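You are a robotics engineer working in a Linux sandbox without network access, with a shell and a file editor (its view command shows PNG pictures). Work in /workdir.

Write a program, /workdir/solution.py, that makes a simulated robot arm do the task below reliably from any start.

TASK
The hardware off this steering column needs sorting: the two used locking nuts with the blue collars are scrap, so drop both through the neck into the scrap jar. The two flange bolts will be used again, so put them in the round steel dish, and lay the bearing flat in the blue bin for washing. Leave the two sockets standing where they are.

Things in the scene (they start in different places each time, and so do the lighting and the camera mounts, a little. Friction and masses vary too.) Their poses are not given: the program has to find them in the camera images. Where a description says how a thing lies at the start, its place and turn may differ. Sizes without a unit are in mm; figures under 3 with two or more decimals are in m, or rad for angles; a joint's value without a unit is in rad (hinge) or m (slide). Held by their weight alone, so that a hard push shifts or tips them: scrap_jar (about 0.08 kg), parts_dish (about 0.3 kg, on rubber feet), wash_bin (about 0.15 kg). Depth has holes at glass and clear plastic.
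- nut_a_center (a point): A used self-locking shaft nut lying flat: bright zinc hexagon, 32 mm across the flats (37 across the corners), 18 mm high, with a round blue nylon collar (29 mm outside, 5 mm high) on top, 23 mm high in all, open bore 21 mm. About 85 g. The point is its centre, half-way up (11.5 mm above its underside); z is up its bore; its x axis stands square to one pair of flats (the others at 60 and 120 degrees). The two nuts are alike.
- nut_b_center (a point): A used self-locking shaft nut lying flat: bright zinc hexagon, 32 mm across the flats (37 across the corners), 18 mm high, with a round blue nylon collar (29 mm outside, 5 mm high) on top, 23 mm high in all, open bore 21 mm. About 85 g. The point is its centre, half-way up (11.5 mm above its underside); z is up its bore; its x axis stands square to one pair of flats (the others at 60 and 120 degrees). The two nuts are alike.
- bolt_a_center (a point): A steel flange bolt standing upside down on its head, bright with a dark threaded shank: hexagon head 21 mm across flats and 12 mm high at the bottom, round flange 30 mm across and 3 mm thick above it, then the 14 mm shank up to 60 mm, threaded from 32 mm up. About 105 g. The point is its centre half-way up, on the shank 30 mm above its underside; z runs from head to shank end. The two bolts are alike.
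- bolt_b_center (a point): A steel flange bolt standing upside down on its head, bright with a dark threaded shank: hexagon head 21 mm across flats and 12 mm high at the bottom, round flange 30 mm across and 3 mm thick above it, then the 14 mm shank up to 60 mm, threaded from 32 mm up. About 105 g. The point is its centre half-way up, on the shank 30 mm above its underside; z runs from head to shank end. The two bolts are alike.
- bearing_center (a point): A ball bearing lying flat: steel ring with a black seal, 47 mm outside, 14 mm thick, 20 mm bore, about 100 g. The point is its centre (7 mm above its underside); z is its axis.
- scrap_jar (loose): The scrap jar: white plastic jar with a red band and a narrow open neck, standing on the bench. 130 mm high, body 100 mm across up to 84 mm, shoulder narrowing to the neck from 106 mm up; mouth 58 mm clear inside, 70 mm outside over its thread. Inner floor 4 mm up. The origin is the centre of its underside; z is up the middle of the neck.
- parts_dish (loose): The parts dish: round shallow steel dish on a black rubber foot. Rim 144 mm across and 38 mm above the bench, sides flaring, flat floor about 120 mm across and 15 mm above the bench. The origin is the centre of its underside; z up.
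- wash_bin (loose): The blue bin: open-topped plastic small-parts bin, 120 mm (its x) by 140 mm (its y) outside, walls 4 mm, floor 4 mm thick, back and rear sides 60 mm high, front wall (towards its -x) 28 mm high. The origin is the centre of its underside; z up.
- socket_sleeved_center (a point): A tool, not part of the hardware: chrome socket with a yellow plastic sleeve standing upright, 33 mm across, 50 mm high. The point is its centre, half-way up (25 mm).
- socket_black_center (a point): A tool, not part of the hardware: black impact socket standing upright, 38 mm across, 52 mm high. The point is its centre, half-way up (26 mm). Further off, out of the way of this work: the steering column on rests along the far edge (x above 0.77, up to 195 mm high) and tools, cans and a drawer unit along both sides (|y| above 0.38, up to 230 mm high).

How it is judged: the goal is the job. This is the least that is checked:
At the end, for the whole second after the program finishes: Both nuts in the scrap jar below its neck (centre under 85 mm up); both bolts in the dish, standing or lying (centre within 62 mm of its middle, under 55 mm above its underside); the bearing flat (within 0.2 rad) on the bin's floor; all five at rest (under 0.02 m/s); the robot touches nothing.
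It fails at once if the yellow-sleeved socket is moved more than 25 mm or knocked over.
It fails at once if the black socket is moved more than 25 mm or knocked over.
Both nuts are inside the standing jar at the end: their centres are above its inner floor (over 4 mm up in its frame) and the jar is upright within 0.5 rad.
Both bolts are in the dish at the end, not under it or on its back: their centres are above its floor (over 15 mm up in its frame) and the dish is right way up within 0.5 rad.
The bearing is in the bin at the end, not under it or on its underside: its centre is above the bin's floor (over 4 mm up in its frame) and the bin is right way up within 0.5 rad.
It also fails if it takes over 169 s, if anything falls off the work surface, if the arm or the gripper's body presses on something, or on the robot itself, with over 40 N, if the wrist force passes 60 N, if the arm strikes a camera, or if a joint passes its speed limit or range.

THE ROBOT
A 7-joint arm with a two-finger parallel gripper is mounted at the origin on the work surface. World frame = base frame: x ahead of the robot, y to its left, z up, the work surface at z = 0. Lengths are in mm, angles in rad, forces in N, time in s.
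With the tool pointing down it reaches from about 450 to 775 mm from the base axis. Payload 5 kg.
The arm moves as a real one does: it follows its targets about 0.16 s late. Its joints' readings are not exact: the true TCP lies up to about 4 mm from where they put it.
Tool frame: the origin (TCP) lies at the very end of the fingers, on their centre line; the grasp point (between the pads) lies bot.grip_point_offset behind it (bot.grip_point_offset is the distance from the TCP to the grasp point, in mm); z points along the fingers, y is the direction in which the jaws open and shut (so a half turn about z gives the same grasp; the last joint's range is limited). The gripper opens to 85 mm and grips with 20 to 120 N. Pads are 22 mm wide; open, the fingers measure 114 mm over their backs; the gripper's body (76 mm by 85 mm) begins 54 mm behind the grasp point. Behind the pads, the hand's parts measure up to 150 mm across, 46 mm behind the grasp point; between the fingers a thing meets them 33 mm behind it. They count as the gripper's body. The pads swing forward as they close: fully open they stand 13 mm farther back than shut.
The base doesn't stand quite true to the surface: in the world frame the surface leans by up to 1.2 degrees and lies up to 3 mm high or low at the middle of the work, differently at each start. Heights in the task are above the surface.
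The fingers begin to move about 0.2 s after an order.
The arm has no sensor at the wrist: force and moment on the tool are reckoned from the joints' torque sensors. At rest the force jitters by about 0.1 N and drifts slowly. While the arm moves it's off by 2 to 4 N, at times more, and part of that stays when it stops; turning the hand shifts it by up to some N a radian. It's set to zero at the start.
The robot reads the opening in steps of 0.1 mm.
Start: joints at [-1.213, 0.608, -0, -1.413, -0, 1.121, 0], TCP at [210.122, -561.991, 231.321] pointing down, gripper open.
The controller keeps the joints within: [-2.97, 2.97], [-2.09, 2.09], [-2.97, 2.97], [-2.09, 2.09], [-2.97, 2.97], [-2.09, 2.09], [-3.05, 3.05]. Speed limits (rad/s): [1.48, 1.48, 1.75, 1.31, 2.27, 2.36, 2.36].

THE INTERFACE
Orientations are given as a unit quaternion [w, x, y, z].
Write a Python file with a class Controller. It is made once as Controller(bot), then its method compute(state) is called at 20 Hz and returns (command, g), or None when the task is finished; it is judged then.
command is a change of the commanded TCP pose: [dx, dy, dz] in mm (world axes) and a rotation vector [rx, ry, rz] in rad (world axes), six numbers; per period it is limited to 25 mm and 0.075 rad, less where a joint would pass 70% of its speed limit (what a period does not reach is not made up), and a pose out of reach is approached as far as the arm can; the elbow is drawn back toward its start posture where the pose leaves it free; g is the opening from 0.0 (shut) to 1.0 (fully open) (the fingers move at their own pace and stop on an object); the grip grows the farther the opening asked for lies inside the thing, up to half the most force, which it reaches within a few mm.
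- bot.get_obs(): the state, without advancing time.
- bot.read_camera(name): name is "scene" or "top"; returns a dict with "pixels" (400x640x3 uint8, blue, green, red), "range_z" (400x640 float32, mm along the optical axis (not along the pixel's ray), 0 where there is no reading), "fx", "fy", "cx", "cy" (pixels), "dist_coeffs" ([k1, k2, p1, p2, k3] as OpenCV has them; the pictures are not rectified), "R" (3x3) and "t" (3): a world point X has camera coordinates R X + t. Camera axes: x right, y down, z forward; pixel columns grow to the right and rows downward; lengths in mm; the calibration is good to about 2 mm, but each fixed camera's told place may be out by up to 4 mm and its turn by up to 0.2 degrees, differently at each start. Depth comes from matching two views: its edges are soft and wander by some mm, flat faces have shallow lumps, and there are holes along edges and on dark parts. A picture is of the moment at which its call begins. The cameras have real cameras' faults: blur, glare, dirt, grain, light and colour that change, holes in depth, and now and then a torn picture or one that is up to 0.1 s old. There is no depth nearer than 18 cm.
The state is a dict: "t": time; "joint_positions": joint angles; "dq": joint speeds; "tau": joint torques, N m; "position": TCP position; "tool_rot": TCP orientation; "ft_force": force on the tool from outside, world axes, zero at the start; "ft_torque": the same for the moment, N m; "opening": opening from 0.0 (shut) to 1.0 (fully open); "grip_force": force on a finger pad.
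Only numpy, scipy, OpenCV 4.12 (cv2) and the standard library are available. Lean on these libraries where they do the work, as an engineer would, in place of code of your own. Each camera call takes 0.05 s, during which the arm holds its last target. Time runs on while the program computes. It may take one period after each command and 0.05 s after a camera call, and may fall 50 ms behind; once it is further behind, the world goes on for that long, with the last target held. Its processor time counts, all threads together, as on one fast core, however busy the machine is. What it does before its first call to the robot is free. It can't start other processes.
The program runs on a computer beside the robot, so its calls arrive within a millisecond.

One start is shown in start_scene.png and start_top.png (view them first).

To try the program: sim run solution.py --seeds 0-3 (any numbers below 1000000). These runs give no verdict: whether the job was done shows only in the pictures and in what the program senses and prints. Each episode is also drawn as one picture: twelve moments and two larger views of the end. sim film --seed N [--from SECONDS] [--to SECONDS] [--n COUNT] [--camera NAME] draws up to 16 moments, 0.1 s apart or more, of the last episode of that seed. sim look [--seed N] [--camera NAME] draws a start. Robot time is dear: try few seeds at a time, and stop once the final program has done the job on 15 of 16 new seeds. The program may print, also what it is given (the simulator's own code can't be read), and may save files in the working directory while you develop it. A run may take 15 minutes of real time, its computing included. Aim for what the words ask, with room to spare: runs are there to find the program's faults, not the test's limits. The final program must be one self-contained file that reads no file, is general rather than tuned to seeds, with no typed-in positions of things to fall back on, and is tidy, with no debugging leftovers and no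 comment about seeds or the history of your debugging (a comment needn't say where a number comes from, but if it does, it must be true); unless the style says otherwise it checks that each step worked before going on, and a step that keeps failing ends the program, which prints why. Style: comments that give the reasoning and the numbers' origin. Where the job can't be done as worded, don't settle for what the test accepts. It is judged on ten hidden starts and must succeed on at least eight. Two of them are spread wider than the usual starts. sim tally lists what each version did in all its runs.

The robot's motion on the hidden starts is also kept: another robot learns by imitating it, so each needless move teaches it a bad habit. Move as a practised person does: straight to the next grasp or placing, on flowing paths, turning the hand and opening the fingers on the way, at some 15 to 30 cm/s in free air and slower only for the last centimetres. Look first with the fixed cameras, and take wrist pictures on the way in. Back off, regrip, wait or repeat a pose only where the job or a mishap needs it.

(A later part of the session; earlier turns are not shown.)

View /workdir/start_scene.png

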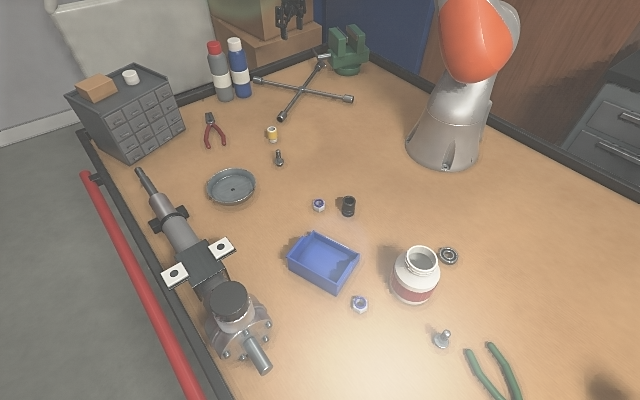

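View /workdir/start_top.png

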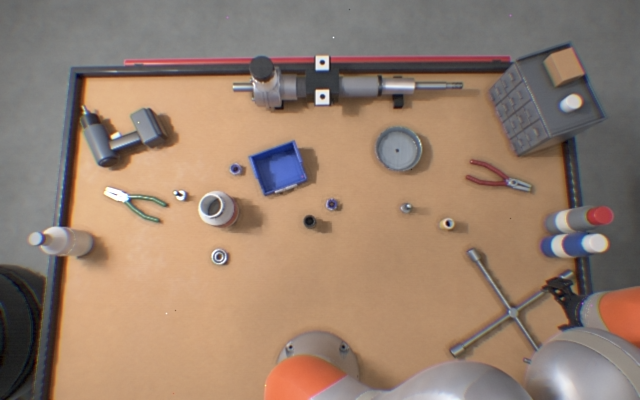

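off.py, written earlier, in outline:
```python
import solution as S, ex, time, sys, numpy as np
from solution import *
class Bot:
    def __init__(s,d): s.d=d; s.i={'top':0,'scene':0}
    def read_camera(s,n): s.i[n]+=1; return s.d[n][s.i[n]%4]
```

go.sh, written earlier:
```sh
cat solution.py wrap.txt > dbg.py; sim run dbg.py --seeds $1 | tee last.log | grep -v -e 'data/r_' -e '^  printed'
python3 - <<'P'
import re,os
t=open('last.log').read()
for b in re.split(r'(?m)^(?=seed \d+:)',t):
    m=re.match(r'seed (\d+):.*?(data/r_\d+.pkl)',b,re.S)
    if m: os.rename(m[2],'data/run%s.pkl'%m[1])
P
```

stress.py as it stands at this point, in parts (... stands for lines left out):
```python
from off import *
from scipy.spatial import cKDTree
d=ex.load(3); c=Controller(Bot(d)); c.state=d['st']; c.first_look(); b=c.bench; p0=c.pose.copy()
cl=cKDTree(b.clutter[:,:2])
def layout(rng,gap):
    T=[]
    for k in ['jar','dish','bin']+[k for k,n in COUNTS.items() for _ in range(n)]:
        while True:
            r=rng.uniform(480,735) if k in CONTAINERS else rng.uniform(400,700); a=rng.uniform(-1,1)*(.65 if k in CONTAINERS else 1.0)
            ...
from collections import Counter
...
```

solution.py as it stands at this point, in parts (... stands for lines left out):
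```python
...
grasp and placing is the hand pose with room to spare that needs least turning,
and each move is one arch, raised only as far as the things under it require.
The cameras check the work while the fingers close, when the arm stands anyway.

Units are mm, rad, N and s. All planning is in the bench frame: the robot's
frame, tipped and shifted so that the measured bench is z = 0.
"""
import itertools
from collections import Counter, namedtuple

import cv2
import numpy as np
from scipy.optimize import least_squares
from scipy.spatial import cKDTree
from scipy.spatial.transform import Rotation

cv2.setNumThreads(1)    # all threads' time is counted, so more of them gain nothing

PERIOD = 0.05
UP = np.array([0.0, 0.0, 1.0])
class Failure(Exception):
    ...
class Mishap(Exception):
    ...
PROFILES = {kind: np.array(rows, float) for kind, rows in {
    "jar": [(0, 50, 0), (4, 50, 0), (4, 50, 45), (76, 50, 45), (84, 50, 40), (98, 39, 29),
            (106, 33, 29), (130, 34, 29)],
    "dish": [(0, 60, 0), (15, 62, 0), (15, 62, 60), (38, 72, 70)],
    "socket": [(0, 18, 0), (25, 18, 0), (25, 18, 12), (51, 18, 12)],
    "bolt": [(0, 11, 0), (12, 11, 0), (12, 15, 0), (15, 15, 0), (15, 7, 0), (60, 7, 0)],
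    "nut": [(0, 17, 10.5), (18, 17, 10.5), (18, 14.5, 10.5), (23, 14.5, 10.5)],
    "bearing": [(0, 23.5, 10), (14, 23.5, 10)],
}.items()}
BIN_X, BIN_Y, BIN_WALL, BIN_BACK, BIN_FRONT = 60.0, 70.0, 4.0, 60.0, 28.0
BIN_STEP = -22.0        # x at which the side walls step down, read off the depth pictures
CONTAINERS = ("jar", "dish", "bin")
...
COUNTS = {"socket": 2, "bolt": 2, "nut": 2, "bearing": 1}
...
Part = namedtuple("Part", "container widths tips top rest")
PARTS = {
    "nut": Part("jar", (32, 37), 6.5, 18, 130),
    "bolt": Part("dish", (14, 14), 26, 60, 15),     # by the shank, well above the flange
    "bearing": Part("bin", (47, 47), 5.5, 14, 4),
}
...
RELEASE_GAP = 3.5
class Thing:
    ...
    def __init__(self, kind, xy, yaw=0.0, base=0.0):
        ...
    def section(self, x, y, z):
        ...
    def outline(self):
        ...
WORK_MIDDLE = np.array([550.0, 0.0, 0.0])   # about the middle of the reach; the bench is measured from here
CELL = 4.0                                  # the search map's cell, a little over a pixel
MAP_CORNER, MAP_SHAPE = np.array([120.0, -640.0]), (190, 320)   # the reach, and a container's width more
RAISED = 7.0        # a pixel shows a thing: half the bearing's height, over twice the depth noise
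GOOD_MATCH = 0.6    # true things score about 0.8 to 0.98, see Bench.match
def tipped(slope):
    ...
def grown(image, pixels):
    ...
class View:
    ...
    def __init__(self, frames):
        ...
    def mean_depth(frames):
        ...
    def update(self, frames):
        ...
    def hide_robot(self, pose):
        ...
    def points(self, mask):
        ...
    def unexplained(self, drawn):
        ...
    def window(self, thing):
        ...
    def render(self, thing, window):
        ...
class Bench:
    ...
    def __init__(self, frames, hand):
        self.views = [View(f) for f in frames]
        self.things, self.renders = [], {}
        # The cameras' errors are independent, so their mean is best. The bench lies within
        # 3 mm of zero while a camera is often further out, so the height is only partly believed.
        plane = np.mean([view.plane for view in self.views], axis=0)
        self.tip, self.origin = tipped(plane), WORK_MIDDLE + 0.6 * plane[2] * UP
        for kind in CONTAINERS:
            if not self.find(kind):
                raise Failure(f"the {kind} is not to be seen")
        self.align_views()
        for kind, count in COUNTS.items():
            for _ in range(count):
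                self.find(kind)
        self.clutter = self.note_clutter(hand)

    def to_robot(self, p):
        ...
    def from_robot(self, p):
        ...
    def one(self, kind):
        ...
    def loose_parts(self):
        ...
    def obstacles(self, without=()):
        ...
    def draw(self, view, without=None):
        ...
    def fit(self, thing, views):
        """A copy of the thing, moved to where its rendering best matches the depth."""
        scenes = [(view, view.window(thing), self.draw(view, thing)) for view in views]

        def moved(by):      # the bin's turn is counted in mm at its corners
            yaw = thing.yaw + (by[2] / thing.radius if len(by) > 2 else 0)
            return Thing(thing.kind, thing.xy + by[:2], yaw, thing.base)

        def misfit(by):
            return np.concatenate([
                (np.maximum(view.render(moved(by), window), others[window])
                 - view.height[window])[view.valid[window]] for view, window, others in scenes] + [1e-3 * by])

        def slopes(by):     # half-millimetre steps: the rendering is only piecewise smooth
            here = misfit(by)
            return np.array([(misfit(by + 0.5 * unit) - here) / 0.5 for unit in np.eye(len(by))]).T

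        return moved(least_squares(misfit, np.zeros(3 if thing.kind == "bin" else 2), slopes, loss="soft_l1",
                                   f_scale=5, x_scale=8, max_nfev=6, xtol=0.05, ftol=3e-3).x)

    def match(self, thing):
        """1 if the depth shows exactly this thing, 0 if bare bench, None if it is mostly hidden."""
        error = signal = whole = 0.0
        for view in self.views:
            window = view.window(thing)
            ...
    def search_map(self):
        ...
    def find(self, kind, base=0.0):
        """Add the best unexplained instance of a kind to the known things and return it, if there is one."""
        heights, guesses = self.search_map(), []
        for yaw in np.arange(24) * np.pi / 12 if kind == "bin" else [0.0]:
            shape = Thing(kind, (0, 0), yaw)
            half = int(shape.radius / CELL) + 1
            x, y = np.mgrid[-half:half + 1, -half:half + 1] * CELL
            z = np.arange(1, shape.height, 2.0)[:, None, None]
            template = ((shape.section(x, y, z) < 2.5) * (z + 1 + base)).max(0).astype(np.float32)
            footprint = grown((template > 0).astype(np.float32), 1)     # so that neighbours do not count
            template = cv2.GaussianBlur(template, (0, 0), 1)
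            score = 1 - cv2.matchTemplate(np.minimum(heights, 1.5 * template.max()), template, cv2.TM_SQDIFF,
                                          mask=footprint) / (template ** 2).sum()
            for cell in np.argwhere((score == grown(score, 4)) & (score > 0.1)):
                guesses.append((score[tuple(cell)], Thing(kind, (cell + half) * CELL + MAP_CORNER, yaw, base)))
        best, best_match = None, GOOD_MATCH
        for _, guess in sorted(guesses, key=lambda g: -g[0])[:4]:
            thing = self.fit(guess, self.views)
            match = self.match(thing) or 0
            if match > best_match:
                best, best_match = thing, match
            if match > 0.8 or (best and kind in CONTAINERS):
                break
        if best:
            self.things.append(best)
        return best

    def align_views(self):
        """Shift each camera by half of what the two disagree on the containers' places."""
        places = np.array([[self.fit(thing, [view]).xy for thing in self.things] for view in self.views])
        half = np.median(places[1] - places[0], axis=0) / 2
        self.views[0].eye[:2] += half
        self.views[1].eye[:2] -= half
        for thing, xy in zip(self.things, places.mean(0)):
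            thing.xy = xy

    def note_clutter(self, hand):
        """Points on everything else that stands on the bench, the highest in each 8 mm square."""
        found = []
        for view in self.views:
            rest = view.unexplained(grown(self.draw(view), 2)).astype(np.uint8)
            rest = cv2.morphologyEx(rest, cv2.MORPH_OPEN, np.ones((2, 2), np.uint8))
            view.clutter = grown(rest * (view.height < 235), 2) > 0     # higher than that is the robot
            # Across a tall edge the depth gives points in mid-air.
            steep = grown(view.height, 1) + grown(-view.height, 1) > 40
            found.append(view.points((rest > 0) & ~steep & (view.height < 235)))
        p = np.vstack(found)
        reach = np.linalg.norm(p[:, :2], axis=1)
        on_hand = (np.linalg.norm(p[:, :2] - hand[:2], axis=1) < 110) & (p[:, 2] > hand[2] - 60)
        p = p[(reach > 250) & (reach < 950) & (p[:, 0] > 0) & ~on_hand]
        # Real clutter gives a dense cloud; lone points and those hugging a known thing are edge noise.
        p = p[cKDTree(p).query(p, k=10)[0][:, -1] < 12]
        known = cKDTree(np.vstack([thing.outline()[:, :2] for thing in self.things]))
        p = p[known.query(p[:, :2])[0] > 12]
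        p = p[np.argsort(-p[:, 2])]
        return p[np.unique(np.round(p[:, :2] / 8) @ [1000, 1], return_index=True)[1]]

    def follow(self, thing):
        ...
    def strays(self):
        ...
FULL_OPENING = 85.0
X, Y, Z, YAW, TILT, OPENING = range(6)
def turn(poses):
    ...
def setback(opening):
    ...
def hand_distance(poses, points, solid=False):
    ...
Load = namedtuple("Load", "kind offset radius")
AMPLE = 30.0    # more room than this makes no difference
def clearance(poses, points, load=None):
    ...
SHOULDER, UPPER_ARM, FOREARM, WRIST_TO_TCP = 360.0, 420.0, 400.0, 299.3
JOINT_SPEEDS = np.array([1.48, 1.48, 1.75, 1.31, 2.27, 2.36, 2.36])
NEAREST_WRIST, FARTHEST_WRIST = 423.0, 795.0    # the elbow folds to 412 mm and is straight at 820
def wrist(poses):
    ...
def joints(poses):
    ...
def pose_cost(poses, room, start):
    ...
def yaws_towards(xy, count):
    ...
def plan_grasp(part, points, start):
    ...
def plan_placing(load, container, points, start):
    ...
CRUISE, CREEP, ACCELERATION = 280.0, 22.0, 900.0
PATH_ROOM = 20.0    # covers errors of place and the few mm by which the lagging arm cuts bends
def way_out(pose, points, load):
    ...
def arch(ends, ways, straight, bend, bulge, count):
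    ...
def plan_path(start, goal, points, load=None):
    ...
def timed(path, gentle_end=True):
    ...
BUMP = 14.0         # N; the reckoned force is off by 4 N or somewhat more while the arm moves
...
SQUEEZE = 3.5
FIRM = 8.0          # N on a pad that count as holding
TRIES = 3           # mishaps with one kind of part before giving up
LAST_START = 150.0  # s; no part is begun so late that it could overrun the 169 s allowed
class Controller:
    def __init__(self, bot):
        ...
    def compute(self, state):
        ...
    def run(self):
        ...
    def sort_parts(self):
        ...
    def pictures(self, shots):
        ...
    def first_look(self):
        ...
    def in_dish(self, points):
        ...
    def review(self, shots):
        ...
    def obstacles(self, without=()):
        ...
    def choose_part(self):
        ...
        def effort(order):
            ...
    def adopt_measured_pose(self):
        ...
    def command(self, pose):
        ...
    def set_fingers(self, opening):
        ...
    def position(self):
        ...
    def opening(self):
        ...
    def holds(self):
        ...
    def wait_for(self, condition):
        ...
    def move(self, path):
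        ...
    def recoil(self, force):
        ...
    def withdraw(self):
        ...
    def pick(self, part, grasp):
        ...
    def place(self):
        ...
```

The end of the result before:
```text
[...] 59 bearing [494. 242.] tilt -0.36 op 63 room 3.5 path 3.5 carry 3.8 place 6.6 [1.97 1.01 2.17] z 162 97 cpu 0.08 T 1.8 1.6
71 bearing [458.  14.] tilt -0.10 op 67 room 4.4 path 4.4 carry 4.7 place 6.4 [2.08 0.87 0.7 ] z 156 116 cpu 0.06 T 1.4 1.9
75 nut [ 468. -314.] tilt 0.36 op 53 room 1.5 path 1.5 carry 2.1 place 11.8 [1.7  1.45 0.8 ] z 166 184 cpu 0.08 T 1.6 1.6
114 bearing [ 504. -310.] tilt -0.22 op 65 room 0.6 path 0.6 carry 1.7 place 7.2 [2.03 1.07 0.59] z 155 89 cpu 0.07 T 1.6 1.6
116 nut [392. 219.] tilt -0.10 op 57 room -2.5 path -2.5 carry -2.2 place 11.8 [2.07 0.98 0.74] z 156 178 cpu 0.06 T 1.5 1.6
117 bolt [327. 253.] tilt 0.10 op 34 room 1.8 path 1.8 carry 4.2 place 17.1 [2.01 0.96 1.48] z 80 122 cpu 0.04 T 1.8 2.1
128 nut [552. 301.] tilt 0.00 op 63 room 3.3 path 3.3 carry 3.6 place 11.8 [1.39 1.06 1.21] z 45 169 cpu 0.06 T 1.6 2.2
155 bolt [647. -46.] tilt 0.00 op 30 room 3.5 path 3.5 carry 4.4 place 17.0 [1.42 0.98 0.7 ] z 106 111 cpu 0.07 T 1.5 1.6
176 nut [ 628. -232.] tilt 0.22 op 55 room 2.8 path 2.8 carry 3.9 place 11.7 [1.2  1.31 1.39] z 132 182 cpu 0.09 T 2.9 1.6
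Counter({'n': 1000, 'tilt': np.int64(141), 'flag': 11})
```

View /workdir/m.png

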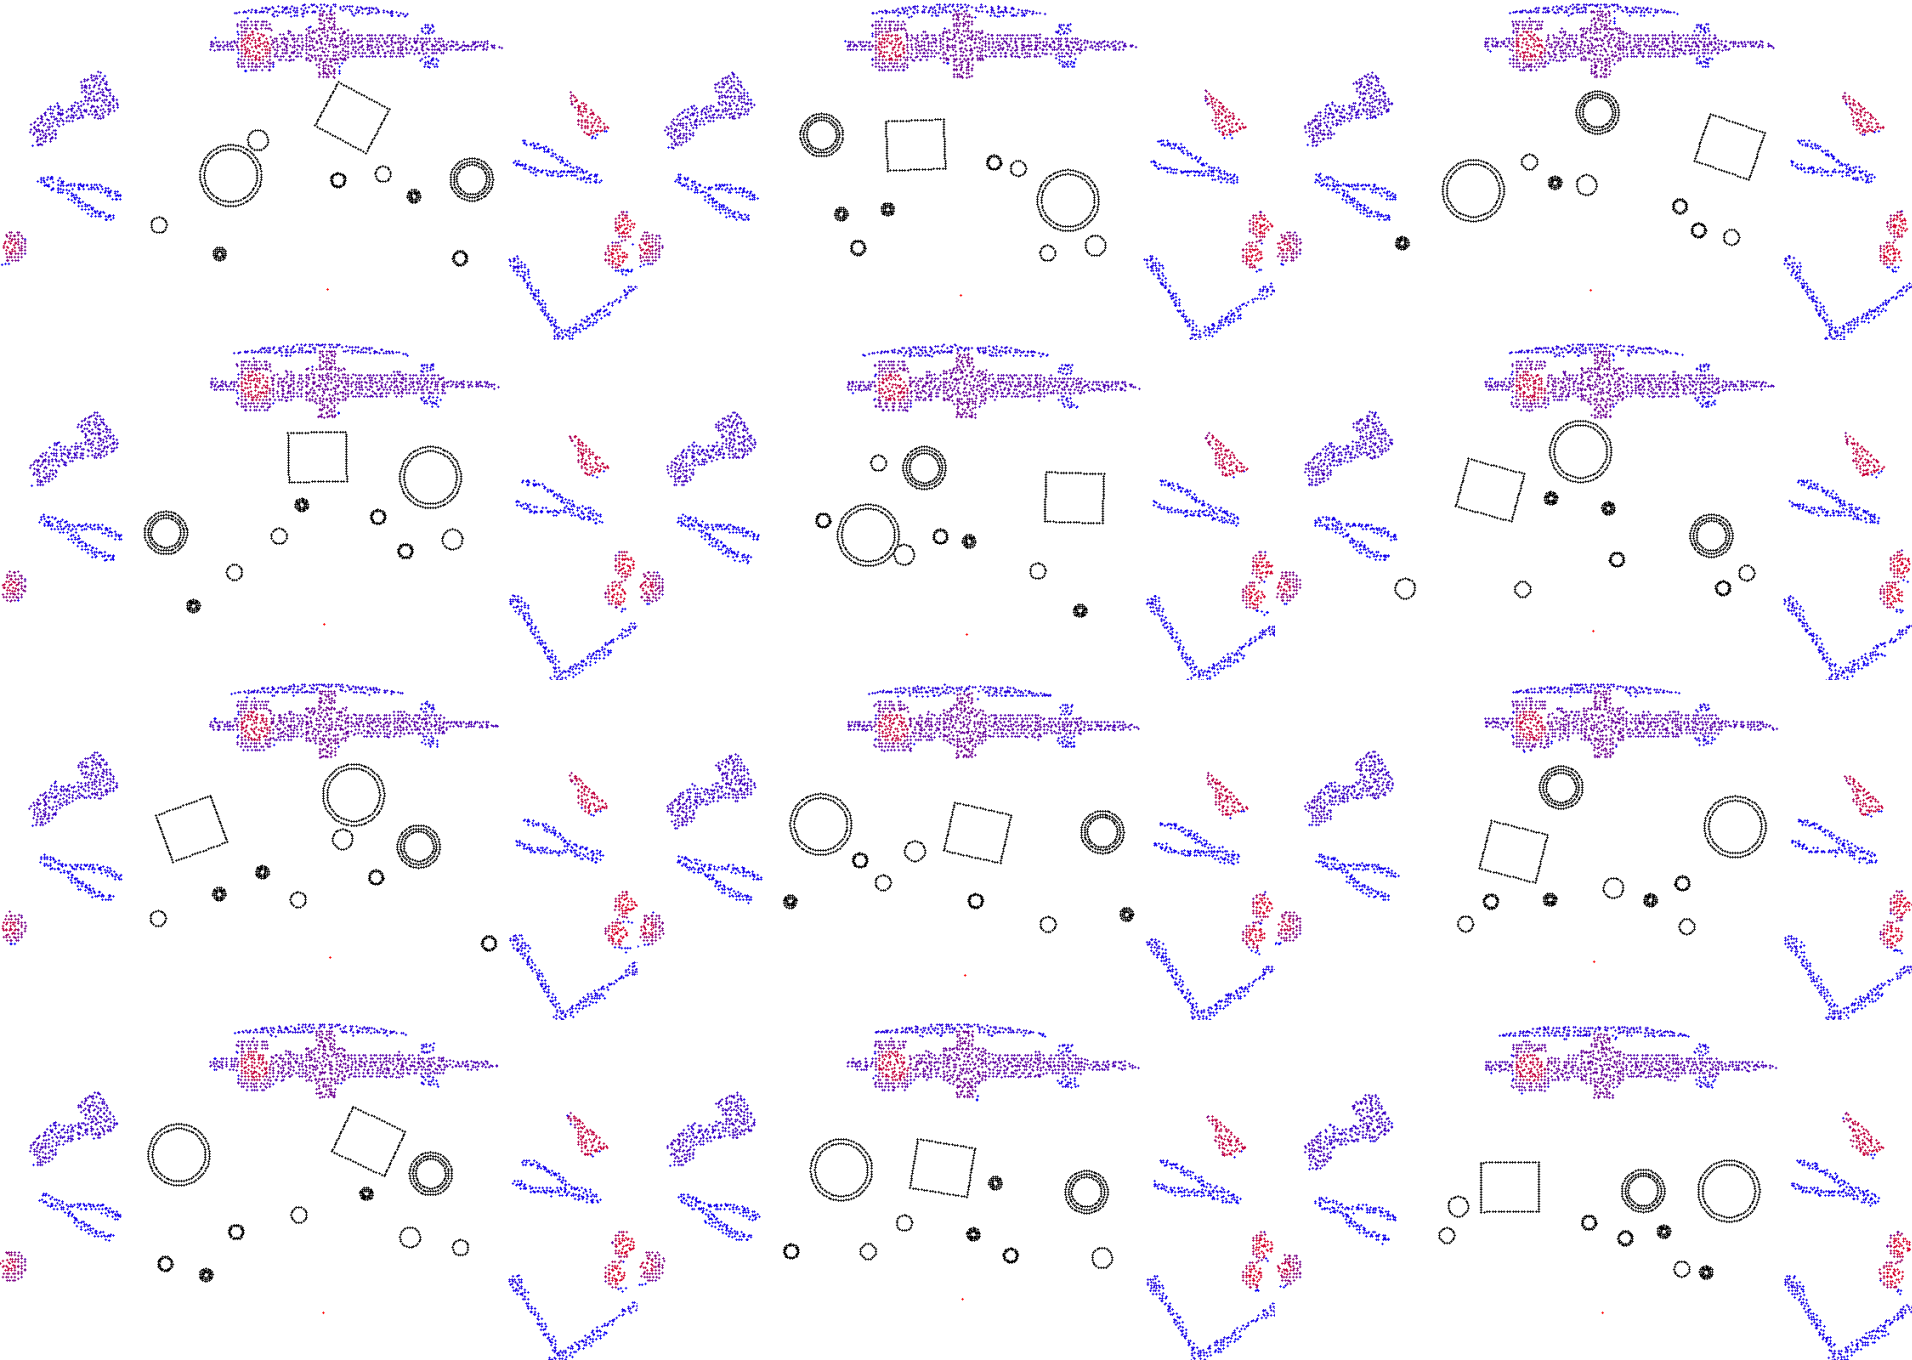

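```bash
cd /workdir; export OMP_NUM_THREADS=1 OPENBLAS_NUM_THREADS=1; sed -i 's/found.append(view.points((rest > 0) & ~steep & (view.height < 235)))/found.append(view.points((rest > 0) \& view.valid \& ~steep \& (view.height < 235)))/' solution.py
python3 - <<'E'
from off import *
import cProfile,pstats
d=ex.load(3); c=Controller(Bot(d)); c.state=d['st']
cProfile.run('c.first_look()','p.out'); pstats.Stats('p.out').sort_stats('cumtime').print_stats(22)
E
```

```text
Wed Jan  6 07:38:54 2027    p.out

         50017 function calls (49969 primitive calls) in 2.462 seconds

   Ordered by: cumulative time
   List reduced from 292 to 22 due to restriction <22>

   ncalls  tottime  percall  cumtime  percall filename:lineno(function)
        1    0.000    0.000    2.462    2.462 {built-in method builtins.exec}
        1    0.000    0.000    2.462    2.462 <string>:1(<module>)
        1    0.000    0.000    2.462    2.462 /workdir/solution.py:689(first_look)
        1    0.001    0.001    2.462    2.462 /workdir/solution.py:213(__init__)
       10    0.027    0.003    1.908    0.191 /workdir/solution.py:300(find)
       33    1.124    0.034    1.124    0.034 {matchTemplate}
       17    0.001    0.000    0.739    0.043 /workdir/solution.py:257(fit)
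      461    0.208    0.000    0.669    0.001 /workdir/solution.py:195(render)
      256    0.020    0.000    0.629    0.002 /workdir/solution.py:265(misfit)
       59    0.005    0.000    0.471    0.008 /workdir/solution.py:270(slopes)
        1    0.000    0.000    0.319    0.319 /workdir/solution.py:327(align_views)
      494    0.236    0.000    0.256    0.001 /workdir/solution.py:81(section)
       10    0.048    0.005    0.249    0.025 /workdir/solution.py:290(search_map)
```

```bash
cd /workdir; export OMP_NUM_THREADS=1 OPENBLAS_NUM_THREADS=1; python3 - <<'E'
s=open('solution.py').read()
a=s.index("        heights, guesses = self.search_map(), []"); b=s.index("        best, best_match = None, GOOD_MATCH")
s=s[:a]+'''        shape, guesses = Thing(kind, (0, 0)), []
        heights = np.minimum(self.search_map(), np.float32(1.3 * shape.height + base))
        half = int(shape.radius / CELL) + 2
        x, y = np.mgrid[-half:half + 1, -half:half + 1].astype(np.float32) * CELL
        z = np.arange(2, shape.height + 1, 4, dtype=np.float32)[:, None, None]
        for shape.yaw in np.arange(24) * np.pi / 12 if kind == "bin" else [0.0]:
            template = ((shape.section(x, y, z) < 2.5) * (z + base)).max(0)
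            footprint = grown((template > 0).astype(np.float32), 1)
            template = cv2.GaussianBlur(template, (0, 0), 1)
            # One less the squared difference, taken over the footprint only so that neighbours do not count.
            score = (2 * cv2.filter2D(heights, -1, template)
                     - cv2.filter2D(heights ** 2, -1, footprint)) / (template ** 2).sum()
            for cell in np.argwhere((score == grown(score, 4)) & (score > 0.1)):
                guesses.append((score[tuple(cell)], Thing(kind, cell * CELL + MAP_CORNER, shape.yaw, base)))
'''+s[b:]
s=s.replace("for shape.yaw in np.arange","for yaw in np.arange").replace("((shape.section(x, y, z) < 2.5)","((Thing(kind, (0, 0), yaw).section(x, y, z) < 2.5)").replace("MAP_CORNER, shape.yaw, base","MAP_CORNER, yaw, base")
s=s.replace('''        def misfit(by):
            return np.concatenate([
                (np.maximum(view.render(moved(by), window), others[window])
                 - view.height[window])[view.valid[window]] for view, window, others in scenes] + [1e-3 * by])

        def slopes(by):     # half-millimetre steps: the rendering is only piecewise smooth
            here = misfit(by)
            return np.array([(misfit(by + 0.5 * unit) - here) / 0.5 for unit in np.eye(len(by))]).T

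        return moved(least_squares(misfit, np.zeros(3 if thing.kind == "bin" else 2), slopes, loss="soft_l1",
                                   f_scale=5, x_scale=8, max_nfev=6, xtol=0.05, ftol=3e-3).x)
''','''        @functools.cache
        def misfit(*by):    # the last, faint term keeps a wholly hidden thing where it is
            return np.concatenate([
                (np.maximum(view.render(moved(by), window), others[window]) - view.height[window])[view.valid[window]]
                for view, window, others in scenes] + [1e-3 * np.array(by)])

        def slopes(by):     # half-millimetre steps: the rendering is only piecewise smooth
            return np.array([(misfit(*(by + 0.5 * unit)) - misfit(*by)) / 0.5 for unit in np.eye(len(by))]).T

        return moved(least_squares(lambda by: misfit(*by).copy(), np.zeros(3 if thing.kind == "bin" else 2), slopes,
                                   loss="soft_l1", f_scale=5, x_scale=8, max_nfev=6, xtol=0.05, ftol=3e-3).x)
''').replace("import itertools","import functools\nimport itertools")
open('solution.py','w').write(s)
E
python3 off.py $(seq 0 11) | grep look
```

```text
0 look 3.05 2383 jar(537,-360)0.99 dis(547,207)0.96 bin(683,-79)0.76 soc(430,375)0.98 soc(550,-151)0.88 bol(363,233)0.94 bol(498,-224)0.94 nut(536,-46)0.94 nut(352,-333)0.94 bea(630,143)0.95
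1 look 2.41 2411 jar(642,316)0.99 dis(488,-263)0.95 bin(618,95)0.91 soc(364,-215)0.98 soc(563,-146)0.91 bol(467,161)0.98 bol(457,270)0.97 nut(377,231)0.96 nut(577,-89)0.94 bea(381,-328)0.86
2 look 2.38 2321 jar(695,-9)0.99 dis(511,283)0.97 bin(614,-320)0.92 soc(579,151)0.99 soc(401,-325)0.89 bol(388,450)0.98 bol(530,91)0.96 nut(418,-247)0.95 nut(474,-203)0.95 bea(525,16)0.93
3 look 2.30 2354 jar(506,359)0.99 dis(636,-263)0.94 bin(684,3)0.88 soc(498,93)0.97 soc(413,198)0.89 bol(334,295)0.97 bol(572,40)0.98 nut(463,-204)0.96 nut(543,-140)0.93 bea(491,-315)0.94
4 look 2.21 2430 jar(659,75)0.99 dis(501,207)0.96 bin(589,-278)0.89 soc(670,183)0.98 soc(416,-192)0.90 bol(486,-30)0.97 bol(323,-292)0.96 nut(535,313)0.94 nut(497,37)0.96 bea(455,123)0.92
5 look 2.38 2432 jar(499,-277)0.99 dis(697,31)0.96 bin(606,244)0.91 soc(373,167)0.96 soc(411,-360)0.88 bol(587,101)0.98 bol(564,-35)0.99 nut(443,-55)0.96 nut(376,-304)0.94 bea(375,444)0.95
6 look 2.35 2421 jar(568,-235)0.99 dis(690,-82)0.95 bin(610,298)0.88 soc(399,378)0.98 soc(443,48)0.91 bol(508,132)0.97 bol(456,234)0.95 nut(495,-135)0.93 nut(340,-401)0.96 bea(585,-56)0.95
7 look 2.34 2373 jar(602,-344)0.99 dis(620,318)0.98 bin(600,-50)0.92 soc(483,172)0.98 soc(385,-216)0.90 bol(408,-401)0.97 bol(439,390)0.96 nut(535,226)0.96 nut(440,-46)0.94 bea(557,97)0.96
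8 look 2.31 2405 jar(707,77)0.98 dis(614,-333)0.94 bin(556,189)0.93 soc(386,301)0.97 soc(379,-219)0.89 bol(443,103)0.97 bol(442,-134)0.98 nut(481,-209)0.95 nut(439,242)0.91 bea(470,-46)0.90
9 look 2.53 2362 jar(598,-264)0.99 dis(643,329)0.97 bin(674,-118)0.90 soc(425,-334)0.98 soc(501,46)0.86 bol(360,265)0.98 bol(551,-113)0.98 nut(461,194)0.97 nut(386,361)0.94 bea(448,-215)0.93
10 look 2.48 2404 jar(555,-307)0.99 dis(607,270)0.96 bin(611,32)0.90 soc(482,122)0.97 soc(415,207)0.92 bol(576,-92)0.95 bol(455,-41)0.97 nut(415,388)0.94 nut(406,-128)0.96 bea(399,-344)0.94
11 look 2.38 2428 jar(558,-116)0.99 dis(557,-318)0.92 bin(567,197)0.92 soc(453,345)0.96 soc(373,-207)0.86 bol(366,-265)0.97 bol(462,-165)0.94 nut(483,11)0.93 nut(447,-74)0.93 bea(521,318)0.95
```

```bash
cd /workdir; export OMP_NUM_THREADS=1 OPENBLAS_NUM_THREADS=1; python3 - <<'E'
s=open('solution.py').read()
s=s.replace('''                raise Failure(f"the {kind} is not to be seen")
        self.align_views()
''','''                raise Failure(f"the {kind} is not to be seen")
            if kind == "dish":      # the bin's thin walls match only once the cameras agree
                self.align_views()
''').replace("half = np.median(places[1] - places[0], axis=0) / 2","half = np.mean(places[1] - places[0], axis=0) / 2").replace("the two disagree on the containers' places","the two disagree on the known things' places")
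open('solution.py','w').write(s)
from off import *
import cProfile,pstats
d=ex.load(3); c=Controller(Bot(d)); c.state=d['st']
cProfile.run('c.first_look()','p.out'); pstats.Stats('p.out').sort_stats('tottime').print_stats(10)
E
```

```text
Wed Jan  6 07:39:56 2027    p.out

         42889 function calls (42841 primitive calls) in 2.019 seconds

   Ordered by: internal time
   List reduced from 286 to 10 due to restriction <10>

   ncalls  tottime  percall  cumtime  percall filename:lineno(function)
       66    1.159    0.018    1.159    0.018 {filter2D}
      342    0.109    0.000    0.120    0.000 /workdir/solution.py:82(section)
      309    0.103    0.000    0.343    0.001 /workdir/solution.py:196(render)
      309    0.087    0.000    0.087    0.000 {method 'accumulate' of 'numpy.ufunc' objects}
        1    0.073    0.073    0.095    0.095 /workdir/solution.py:339(note_clutter)
       22    0.061    0.003    0.061    0.003 /workdir/solution.py:178(points)
     2258    0.044    0.000    0.044    0.000 {method 'reduce' of 'numpy.ufunc' objects}
        2    0.044    0.022    0.044    0.022 {undistortPoints}
       10    0.037    0.004    0.196    0.020 /workdir/solution.py:292(search_map)
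       10    0.024    0.002    1.709    0.171 /workdir/solution.py:302(find)
```

```bash
cd /workdir; export OMP_NUM_THREADS=1 OPENBLAS_NUM_THREADS=1; python3 - <<'E'
s=open('solution.py').read()
s=s.replace('''(2 * cv2.filter2D(heights, -1, template)
                     - cv2.filter2D(heights ** 2, -1, footprint))''','''(2 * correlate(heights, template, "same", "fft")
                     - correlate(heights ** 2, footprint, "same", "fft"))''').replace("from scipy.spatial import","from scipy.signal import correlate\nfrom scipy.spatial import")
open('solution.py','w').write(s)
E
python3 off.py $(seq 0 11) | grep look; bash go.sh 3-6
```

```text
0 look 0.81 2379 jar(537,-360)0.99 dis(547,207)0.96 bin(683,-79)0.74 soc(430,375)0.98 soc(550,-152)0.88 bol(363,233)0.95 bol(498,-224)0.95 nut(352,-332)0.93 nut(536,-46)0.94 bea(630,143)0.96
1 look 0.82 2402 jar(642,316)0.99 dis(488,-263)0.95 bin(619,95)0.91 soc(364,-215)0.98 soc(563,-146)0.91 bol(467,161)0.98 bol(457,270)0.96 nut(377,231)0.96 nut(577,-89)0.94 bea(381,-328)0.86
2 look 0.82 2312 jar(695,-9)0.99 dis(511,283)0.97 bin(614,-319)0.92 soc(579,151)0.99 soc(401,-325)0.89 bol(388,450)0.98 bol(530,91)0.96 nut(418,-247)0.94 nut(475,-203)0.94 bea(525,16)0.93
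3 look 0.76 2351 jar(506,359)0.99 dis(636,-263)0.94 bin(684,3)0.89 soc(498,93)0.97 soc(413,198)0.89 bol(334,295)0.97 bol(572,40)0.98 nut(463,-204)0.96 nut(543,-140)0.93 bea(491,-315)0.94
4 look 0.77 2437 jar(659,75)0.99 dis(501,207)0.96 bin(589,-278)0.89 soc(670,183)0.98 soc(416,-192)0.90 bol(486,-30)0.97 bol(323,-292)0.95 nut(535,312)0.94 nut(497,37)0.95 bea(455,123)0.92
5 look 0.80 2421 jar(499,-277)0.99 dis(697,31)0.96 bin(606,243)0.91 soc(373,167)0.96 soc(411,-360)0.88 bol(564,-35)0.99 bol(587,100)0.98 nut(376,-304)0.94 nut(443,-55)0.96 bea(375,443)0.95
6 look 0.77 2436 jar(568,-235)0.99 dis(690,-82)0.95 bin(610,298)0.88 soc(399,378)0.98 soc(443,48)0.91 bol(508,132)0.96 bol(456,234)0.95 nut(495,-135)0.94 nut(340,-401)0.95 bea(585,-56)0.95
7 look 0.78 2366 jar(602,-344)0.99 dis(620,318)0.98 bin(600,-50)0.92 soc(483,172)0.99 soc(385,-216)0.89 bol(408,-401)0.96 bol(439,390)0.97 nut(535,226)0.96 nut(440,-46)0.94 bea(557,97)0.96
8 look 0.78 2411 jar(707,77)0.99 dis(614,-333)0.93 bin(556,188)0.92 soc(386,301)0.98 soc(379,-219)0.90 bol(443,102)0.98 bol(443,-134)0.97 nut(481,-209)0.95 nut(439,241)0.92 bea(470,-46)0.92
9 look 0.78 2366 jar(598,-264)0.99 dis(643,329)0.98 bin(674,-118)0.90 soc(425,-334)0.98 soc(501,47)0.86 bol(551,-113)0.98 bol(360,265)0.98 nut(386,361)0.94 nut(461,194)0.97 bea(448,-215)0.93
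10 look 0.76 2417 jar(555,-307)0.99 dis(607,270)0.97 bin(611,32)0.90 soc(482,122)0.97 soc(415,207)0.92 bol(577,-92)0.94 bol(455,-41)0.97 nut(415,388)0.94 nut(406,-128)0.95 bea(399,-344)0.94
11 look 0.78 2419 jar(558,-116)0.99 dis(557,-318)0.92 bin(567,197)0.91 soc(453,345)0.96 soc(374,-208)0.85 bol(366,-265)0.96 bol(462,-165)0.91 nut(483,11)0.94 nut(447,-74)0.94 bea(522,318)0.95
seed 3: ran (29.03 s, 1.18 s of it while the program computed)
  peaks (forces smoothed over 0.04 s; joint_speed as a share of its limit): {'wrist_N': 20.4, 'joint_speed': 0.57}
      3.7 bearing T2.3 open 44.4->44.4 grip 47->47 F3.6 tilt 0.00 press 25
      review 0.24 [] [] 
      8.1 bolt    T1.9 open 12.3->12.3 grip 58->58 F3.0 tilt 0.00 press 1
      review 0.18 [] [] 
     12.3 nut     T2.8 open 30.2->30.2 grip 59->59 F3.5 tilt 0.00 press 11
      review 0.37 [] [] 
     17.5 bolt    T3.4 open 12.4->12.4 grip 58->58 F2.9 tilt 0.00 press 5
      review 0.23 [('bolt', array([-3.5, -1.5])), ('bolt', array([-5.2, -1.1]))] [] 
     23.6 nut     T2.9 open 30.2->30.2 grip 59->59 F4.1 tilt 0.00 press 25
      review 0.27 [('jar', array([ 5.3, -2.2]))] [] [('bearing', 0.88), ('bolt', 0.95), ('bolt', 0.91)]
    done: both nuts are in the jar, both bolts in the dish and the bearing in the bin
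seed 4: ran (26.34 s, 1.04 s of it while the program computed)
  peaks (forces smoothed over 0.04 s; joint_speed as a share of its limit): {'wrist_N': 19.13, 'joint_speed': 0.58}
      3.3 bolt    T2.8 open 12.4->12.4 grip 58->58 F4.2 tilt 0.00 press 16
      review 0.20 [('bolt', array([-0.2, -5.4]))] [] 
      8.2 nut     T2.0 open 33.3->33.3 grip 60->60 F3.3 tilt 0.00 press 13
      review 0.30 [] [] 
     12.6 nut     T1.8 open 31.4->31.4 grip 59->59 F3.2 tilt 0.00 press 21
      review 0.51 [('jar', array([-3.2, -4. ]))] [] 
     16.9 bolt    T2.0 open 12.4->12.4 grip 58->58 F4.0 tilt 0.00 press 9
      review 0.31 [('bolt', array([-3.1, -1.8]))] [] 
     21.1 bearing T2.4 open 44.3->44.3 grip 41->41 F4.0 tilt 0.00 press 31
      review 0.21 [] [] [('bolt', 0.97), ('bolt', 0.92), ('bearing', 0.81)]
    done: both nuts are in the jar, both bolts in the dish and the bearing in the bin
seed 5: ran (25.67 s, 1.27 s of it while the program computed)
  peaks (forces smoothed over 0.04 s; joint_speed as a share of its limit): {'wrist_N': 21.48, 'joint_speed': 0.57}
      3.6 nut     T1.5 open 31.7->31.7 grip 59->59 F3.6 tilt 0.00 press 21
      review 0.29 [] [] 
      7.7 nut     T1.9 open 33.0->33.0 grip 60->60 F3.4 tilt 0.00 press 29
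      review 0.25 [('jar', array([-5.5, -1. ]))] [] 
     12.2 bolt    T1.4 open 12.4->12.4 grip 58->58 F3.4 tilt 0.00 press 7
      review 0.23 [('bolt', array([-0.8, -3.6]))] [] 
     15.7 bolt    T1.5 open 12.4->12.4 grip 58->58 F2.9 tilt 0.00 press 5
      review 0.22 [] [] 
     20.8 bearing T2.0 open 44.4->44.4 grip 51->51 F4.2 tilt 0.00 press 27
      review 0.30 [] [] [('bolt', 0.95), ('bolt', 0.91), ('bearing', 0.88)]
    done: both nuts are in the jar, both bolts in the dish and the bearing in the bin
seed 6: ran (25.91 s, 1.26 s of it while the program computed)
  peaks (forces smoothed over 0.04 s; joint_speed as a share of its limit): {'wrist_N': 18.5, 'joint_speed': 0.58}
      3.2 nut     T2.0 open 32.9->32.9 grip 60->60 F4.1 tilt 0.00 press 19
      review 0.17 [] [] 
      7.5 nut     T1.7 open 32.9->32.9 grip 60->60 F3.4 tilt 0.00 press 21
      review 0.23 [('jar', array([-5.4,  0.1]))] [] 
     11.6 bearing T2.2 open 44.5->44.5 grip 51->51 F3.1 tilt 0.00 press 25
      review 0.46 [('bearing', array([-1.6, -3.6]))] [] 
     16.1 bolt    T2.2 open 12.4->12.4 grip 58->58 F3.9 tilt 0.00 press 5
      review 0.16 [] [] 
     20.9 bolt    T2.2 open 12.4->12.4 grip 58->58 F4.2 tilt 0.00 press 8
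      review 0.24 [] [] [('bearing', 0.93), ('bolt', 0.9), ('bolt', 0.9)]
    done: both nuts are in the jar, both bolts in the dish and the bearing in the bin
seed 3 drawn, picture: /workdir/pics/film_27_3.png
seed 4 drawn, picture: /workdir/pics/film_27_4.png
seed 5 drawn, picture: /workdir/pics/film_27_5.png
seed 6 drawn, picture: /workdir/pics/film_27_6.png
4 run
```

```bash
cd /workdir; cat > ends.py <<'E'
import cv2,numpy as np,sys,glob
ims=[]
for s in sys.argv[1:]:
    f=max(glob.glob('pics/film_*_%s.png'%s),key=lambda f:int(f.split('_')[1])); a=cv2.imread(f)
    a=np.hstack([a[745:985,100:500],a[775:1115,690:1130][:, :][::1][:340][:340].copy()[:0].reshape(240,0,3)]) if 0 else np.hstack([cv2.resize(a[765:1005,90:510],(595,340)),a[770:1110,690:1130]])
    cv2.putText(a,s,(5,30),0,1,(255,255,255),2); ims.append(a)
cv2.imwrite('m.png',np.vstack([np.hstack(ims[i:i+2]) for i in range(0,len(ims),2)]))
E
python3 ends.py 0 2 3 4 5 6; sim film --seed 4 --from 5.8 --to 7.3 --n 16 --camera scene
```

View /workdir/m.png

View /workdir/pics/part_0_4.png

```text
picture: /workdir/pics/part_1_4.png
```

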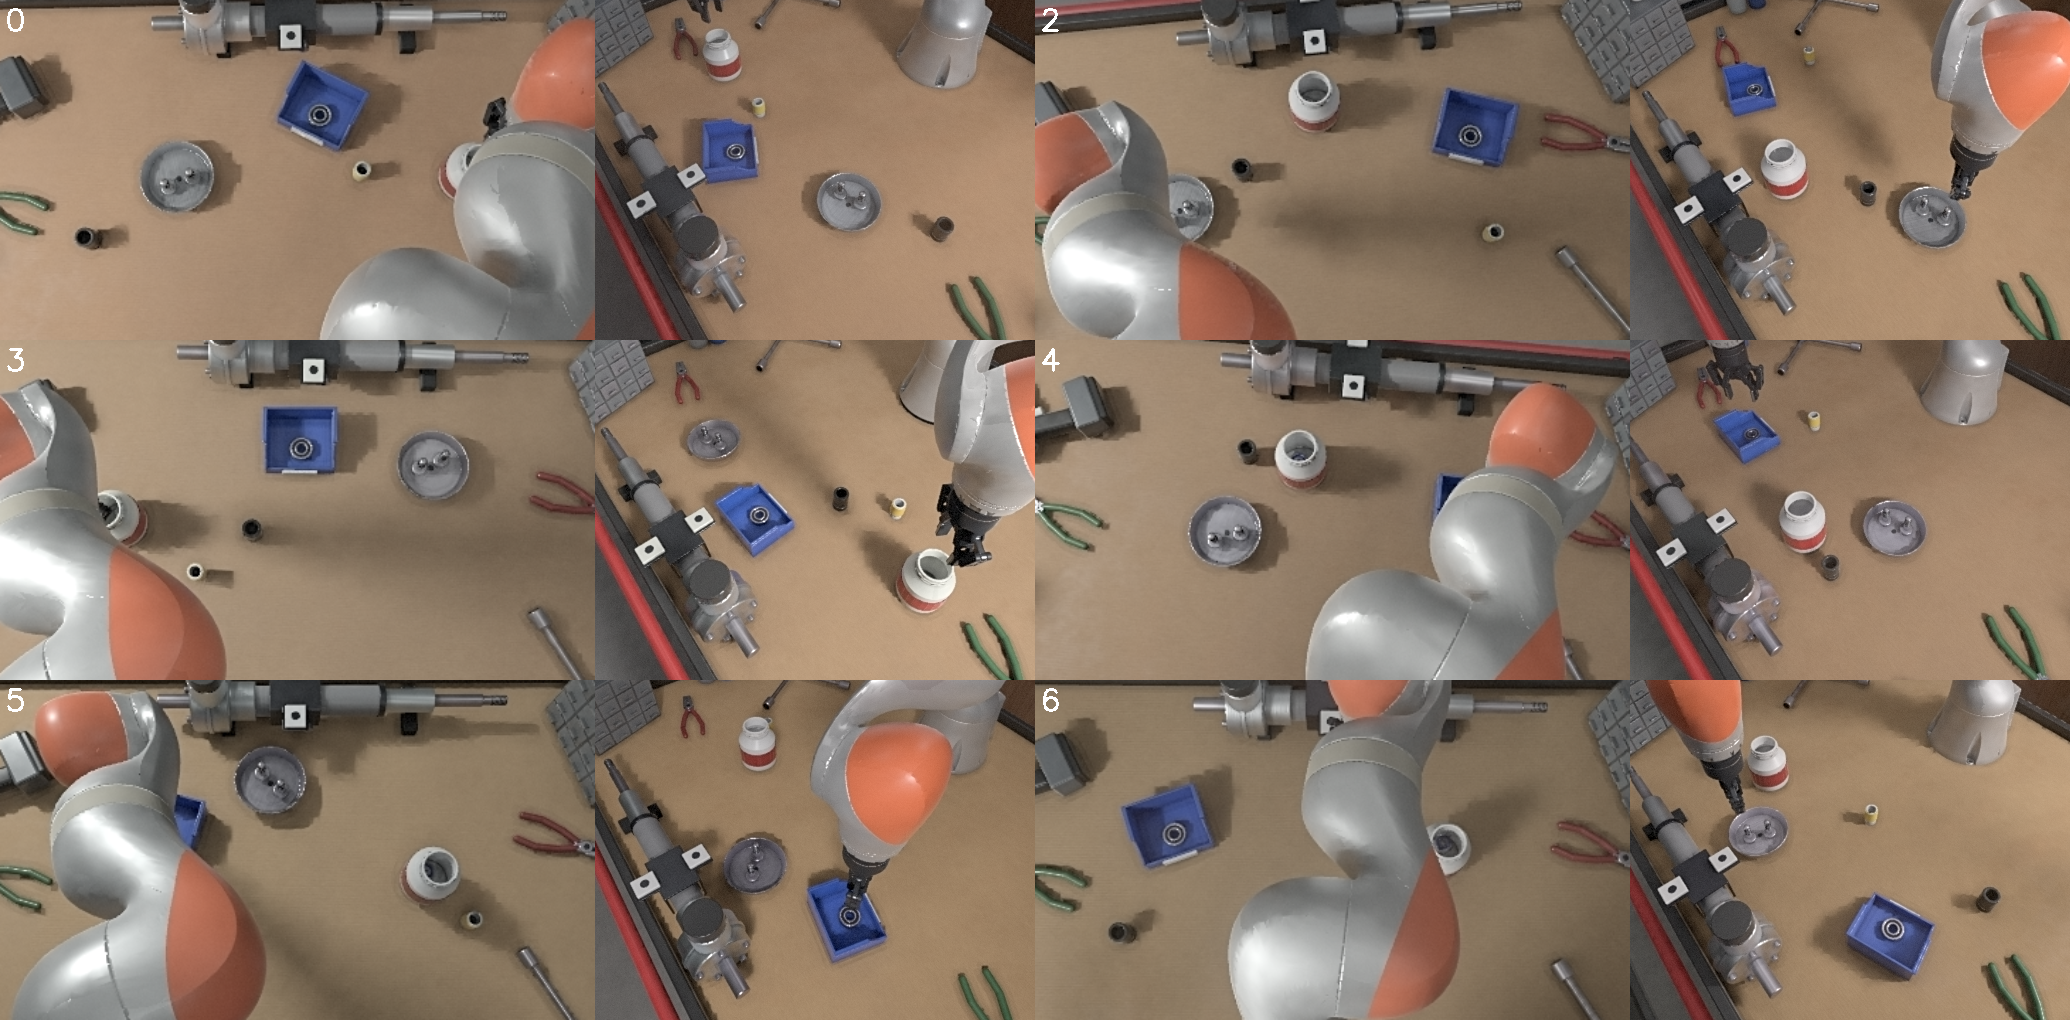

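```text
The path /workdir/pics/part_0_4.png does not exist. Please provide a valid path.
```

View /workdir/pics/part_1_4.png

```bash
cd /workdir; cat > pl.py <<'E'
import pickle,sys,numpy as np,cv2
rows=[]
for sd in sys.argv[1:]:
    L,S,E=pickle.load(open('data/run%s.pkl'%sd,'rb')); P=np.array([l['position'] for l in L]); t=np.array([l['t'] for l in L]); v=np.linalg.norm(np.diff(P,axis=0),axis=1)/np.diff(t)
    a=np.full((400,1900,3),255,np.uint8); pl=lambda x,y,c:cv2.polylines(a,[np.c_[x,y].astype(np.int32)],False,c,1,cv2.LINE_AA)
    pl(350-P[:,1]*.6,380-P[:,2]*1.2,(0,0,0)); pl(750+t[1:]*38,380-v,(0,0,255)); pl(750+t*38,380-np.array([l['opening'] for l in L])*85,(0,150,0))
    for y in(150,300): pl([750,1900],[380-y]*2,(200,200,200))
    print(sd,'standstill %.1f of %.1f'%(np.diff(t)[v<5].sum(),t[-1]),'max end err',max(np.linalg.norm(l['sent']-l['position']) for l,m in zip(L[1:],v) if m<1.5 and l['t']>3 and l['grip_force']==0 and 0) if 0 else '')
    rows.append(a)
cv2.imwrite('m2.png',np.vstack(rows))
E
python3 pl.py 3 4 6
```

View /workdir/m2.png

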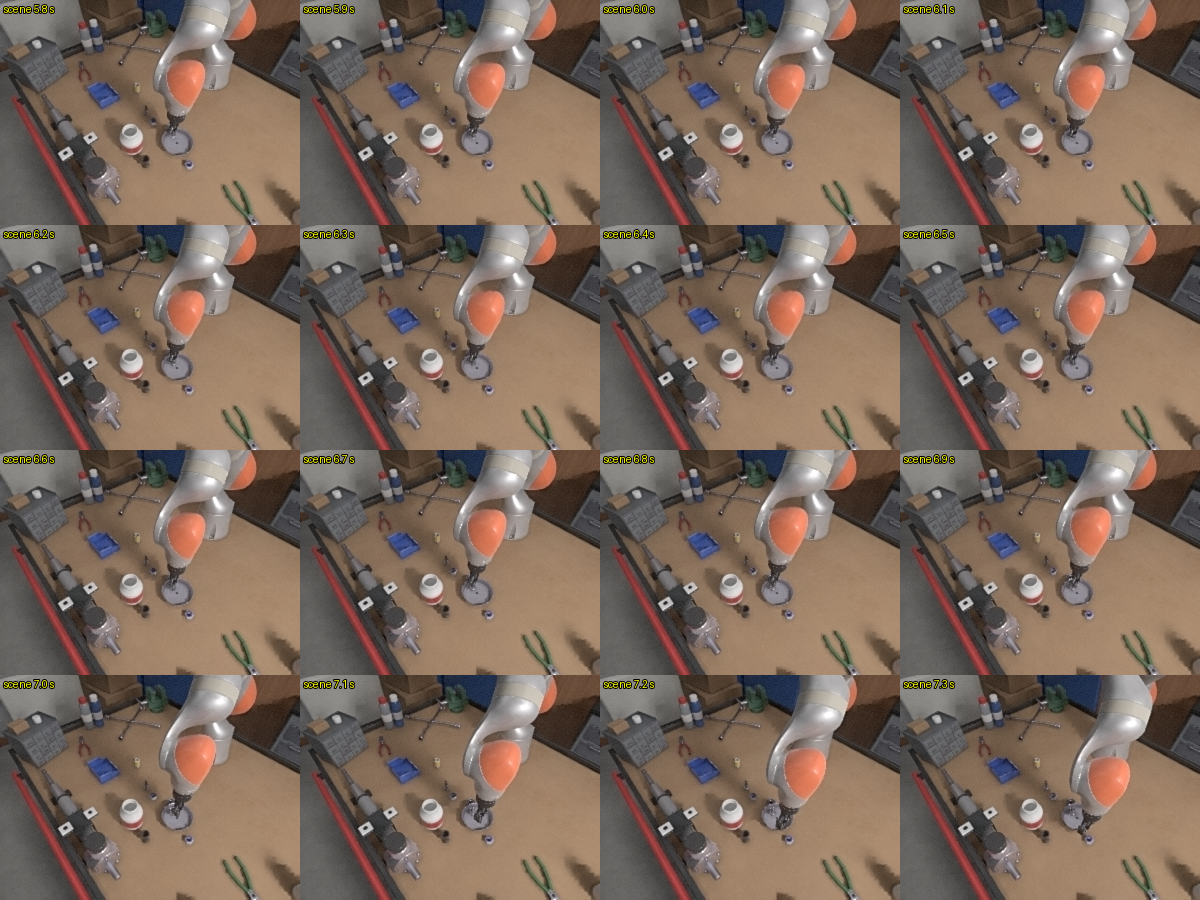

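```text
3 standstill 3.8 of 27.4 max end err 
4 standstill 3.2 of 24.8 max end err 
6 standstill 3.1 of 24.2 max end err
```

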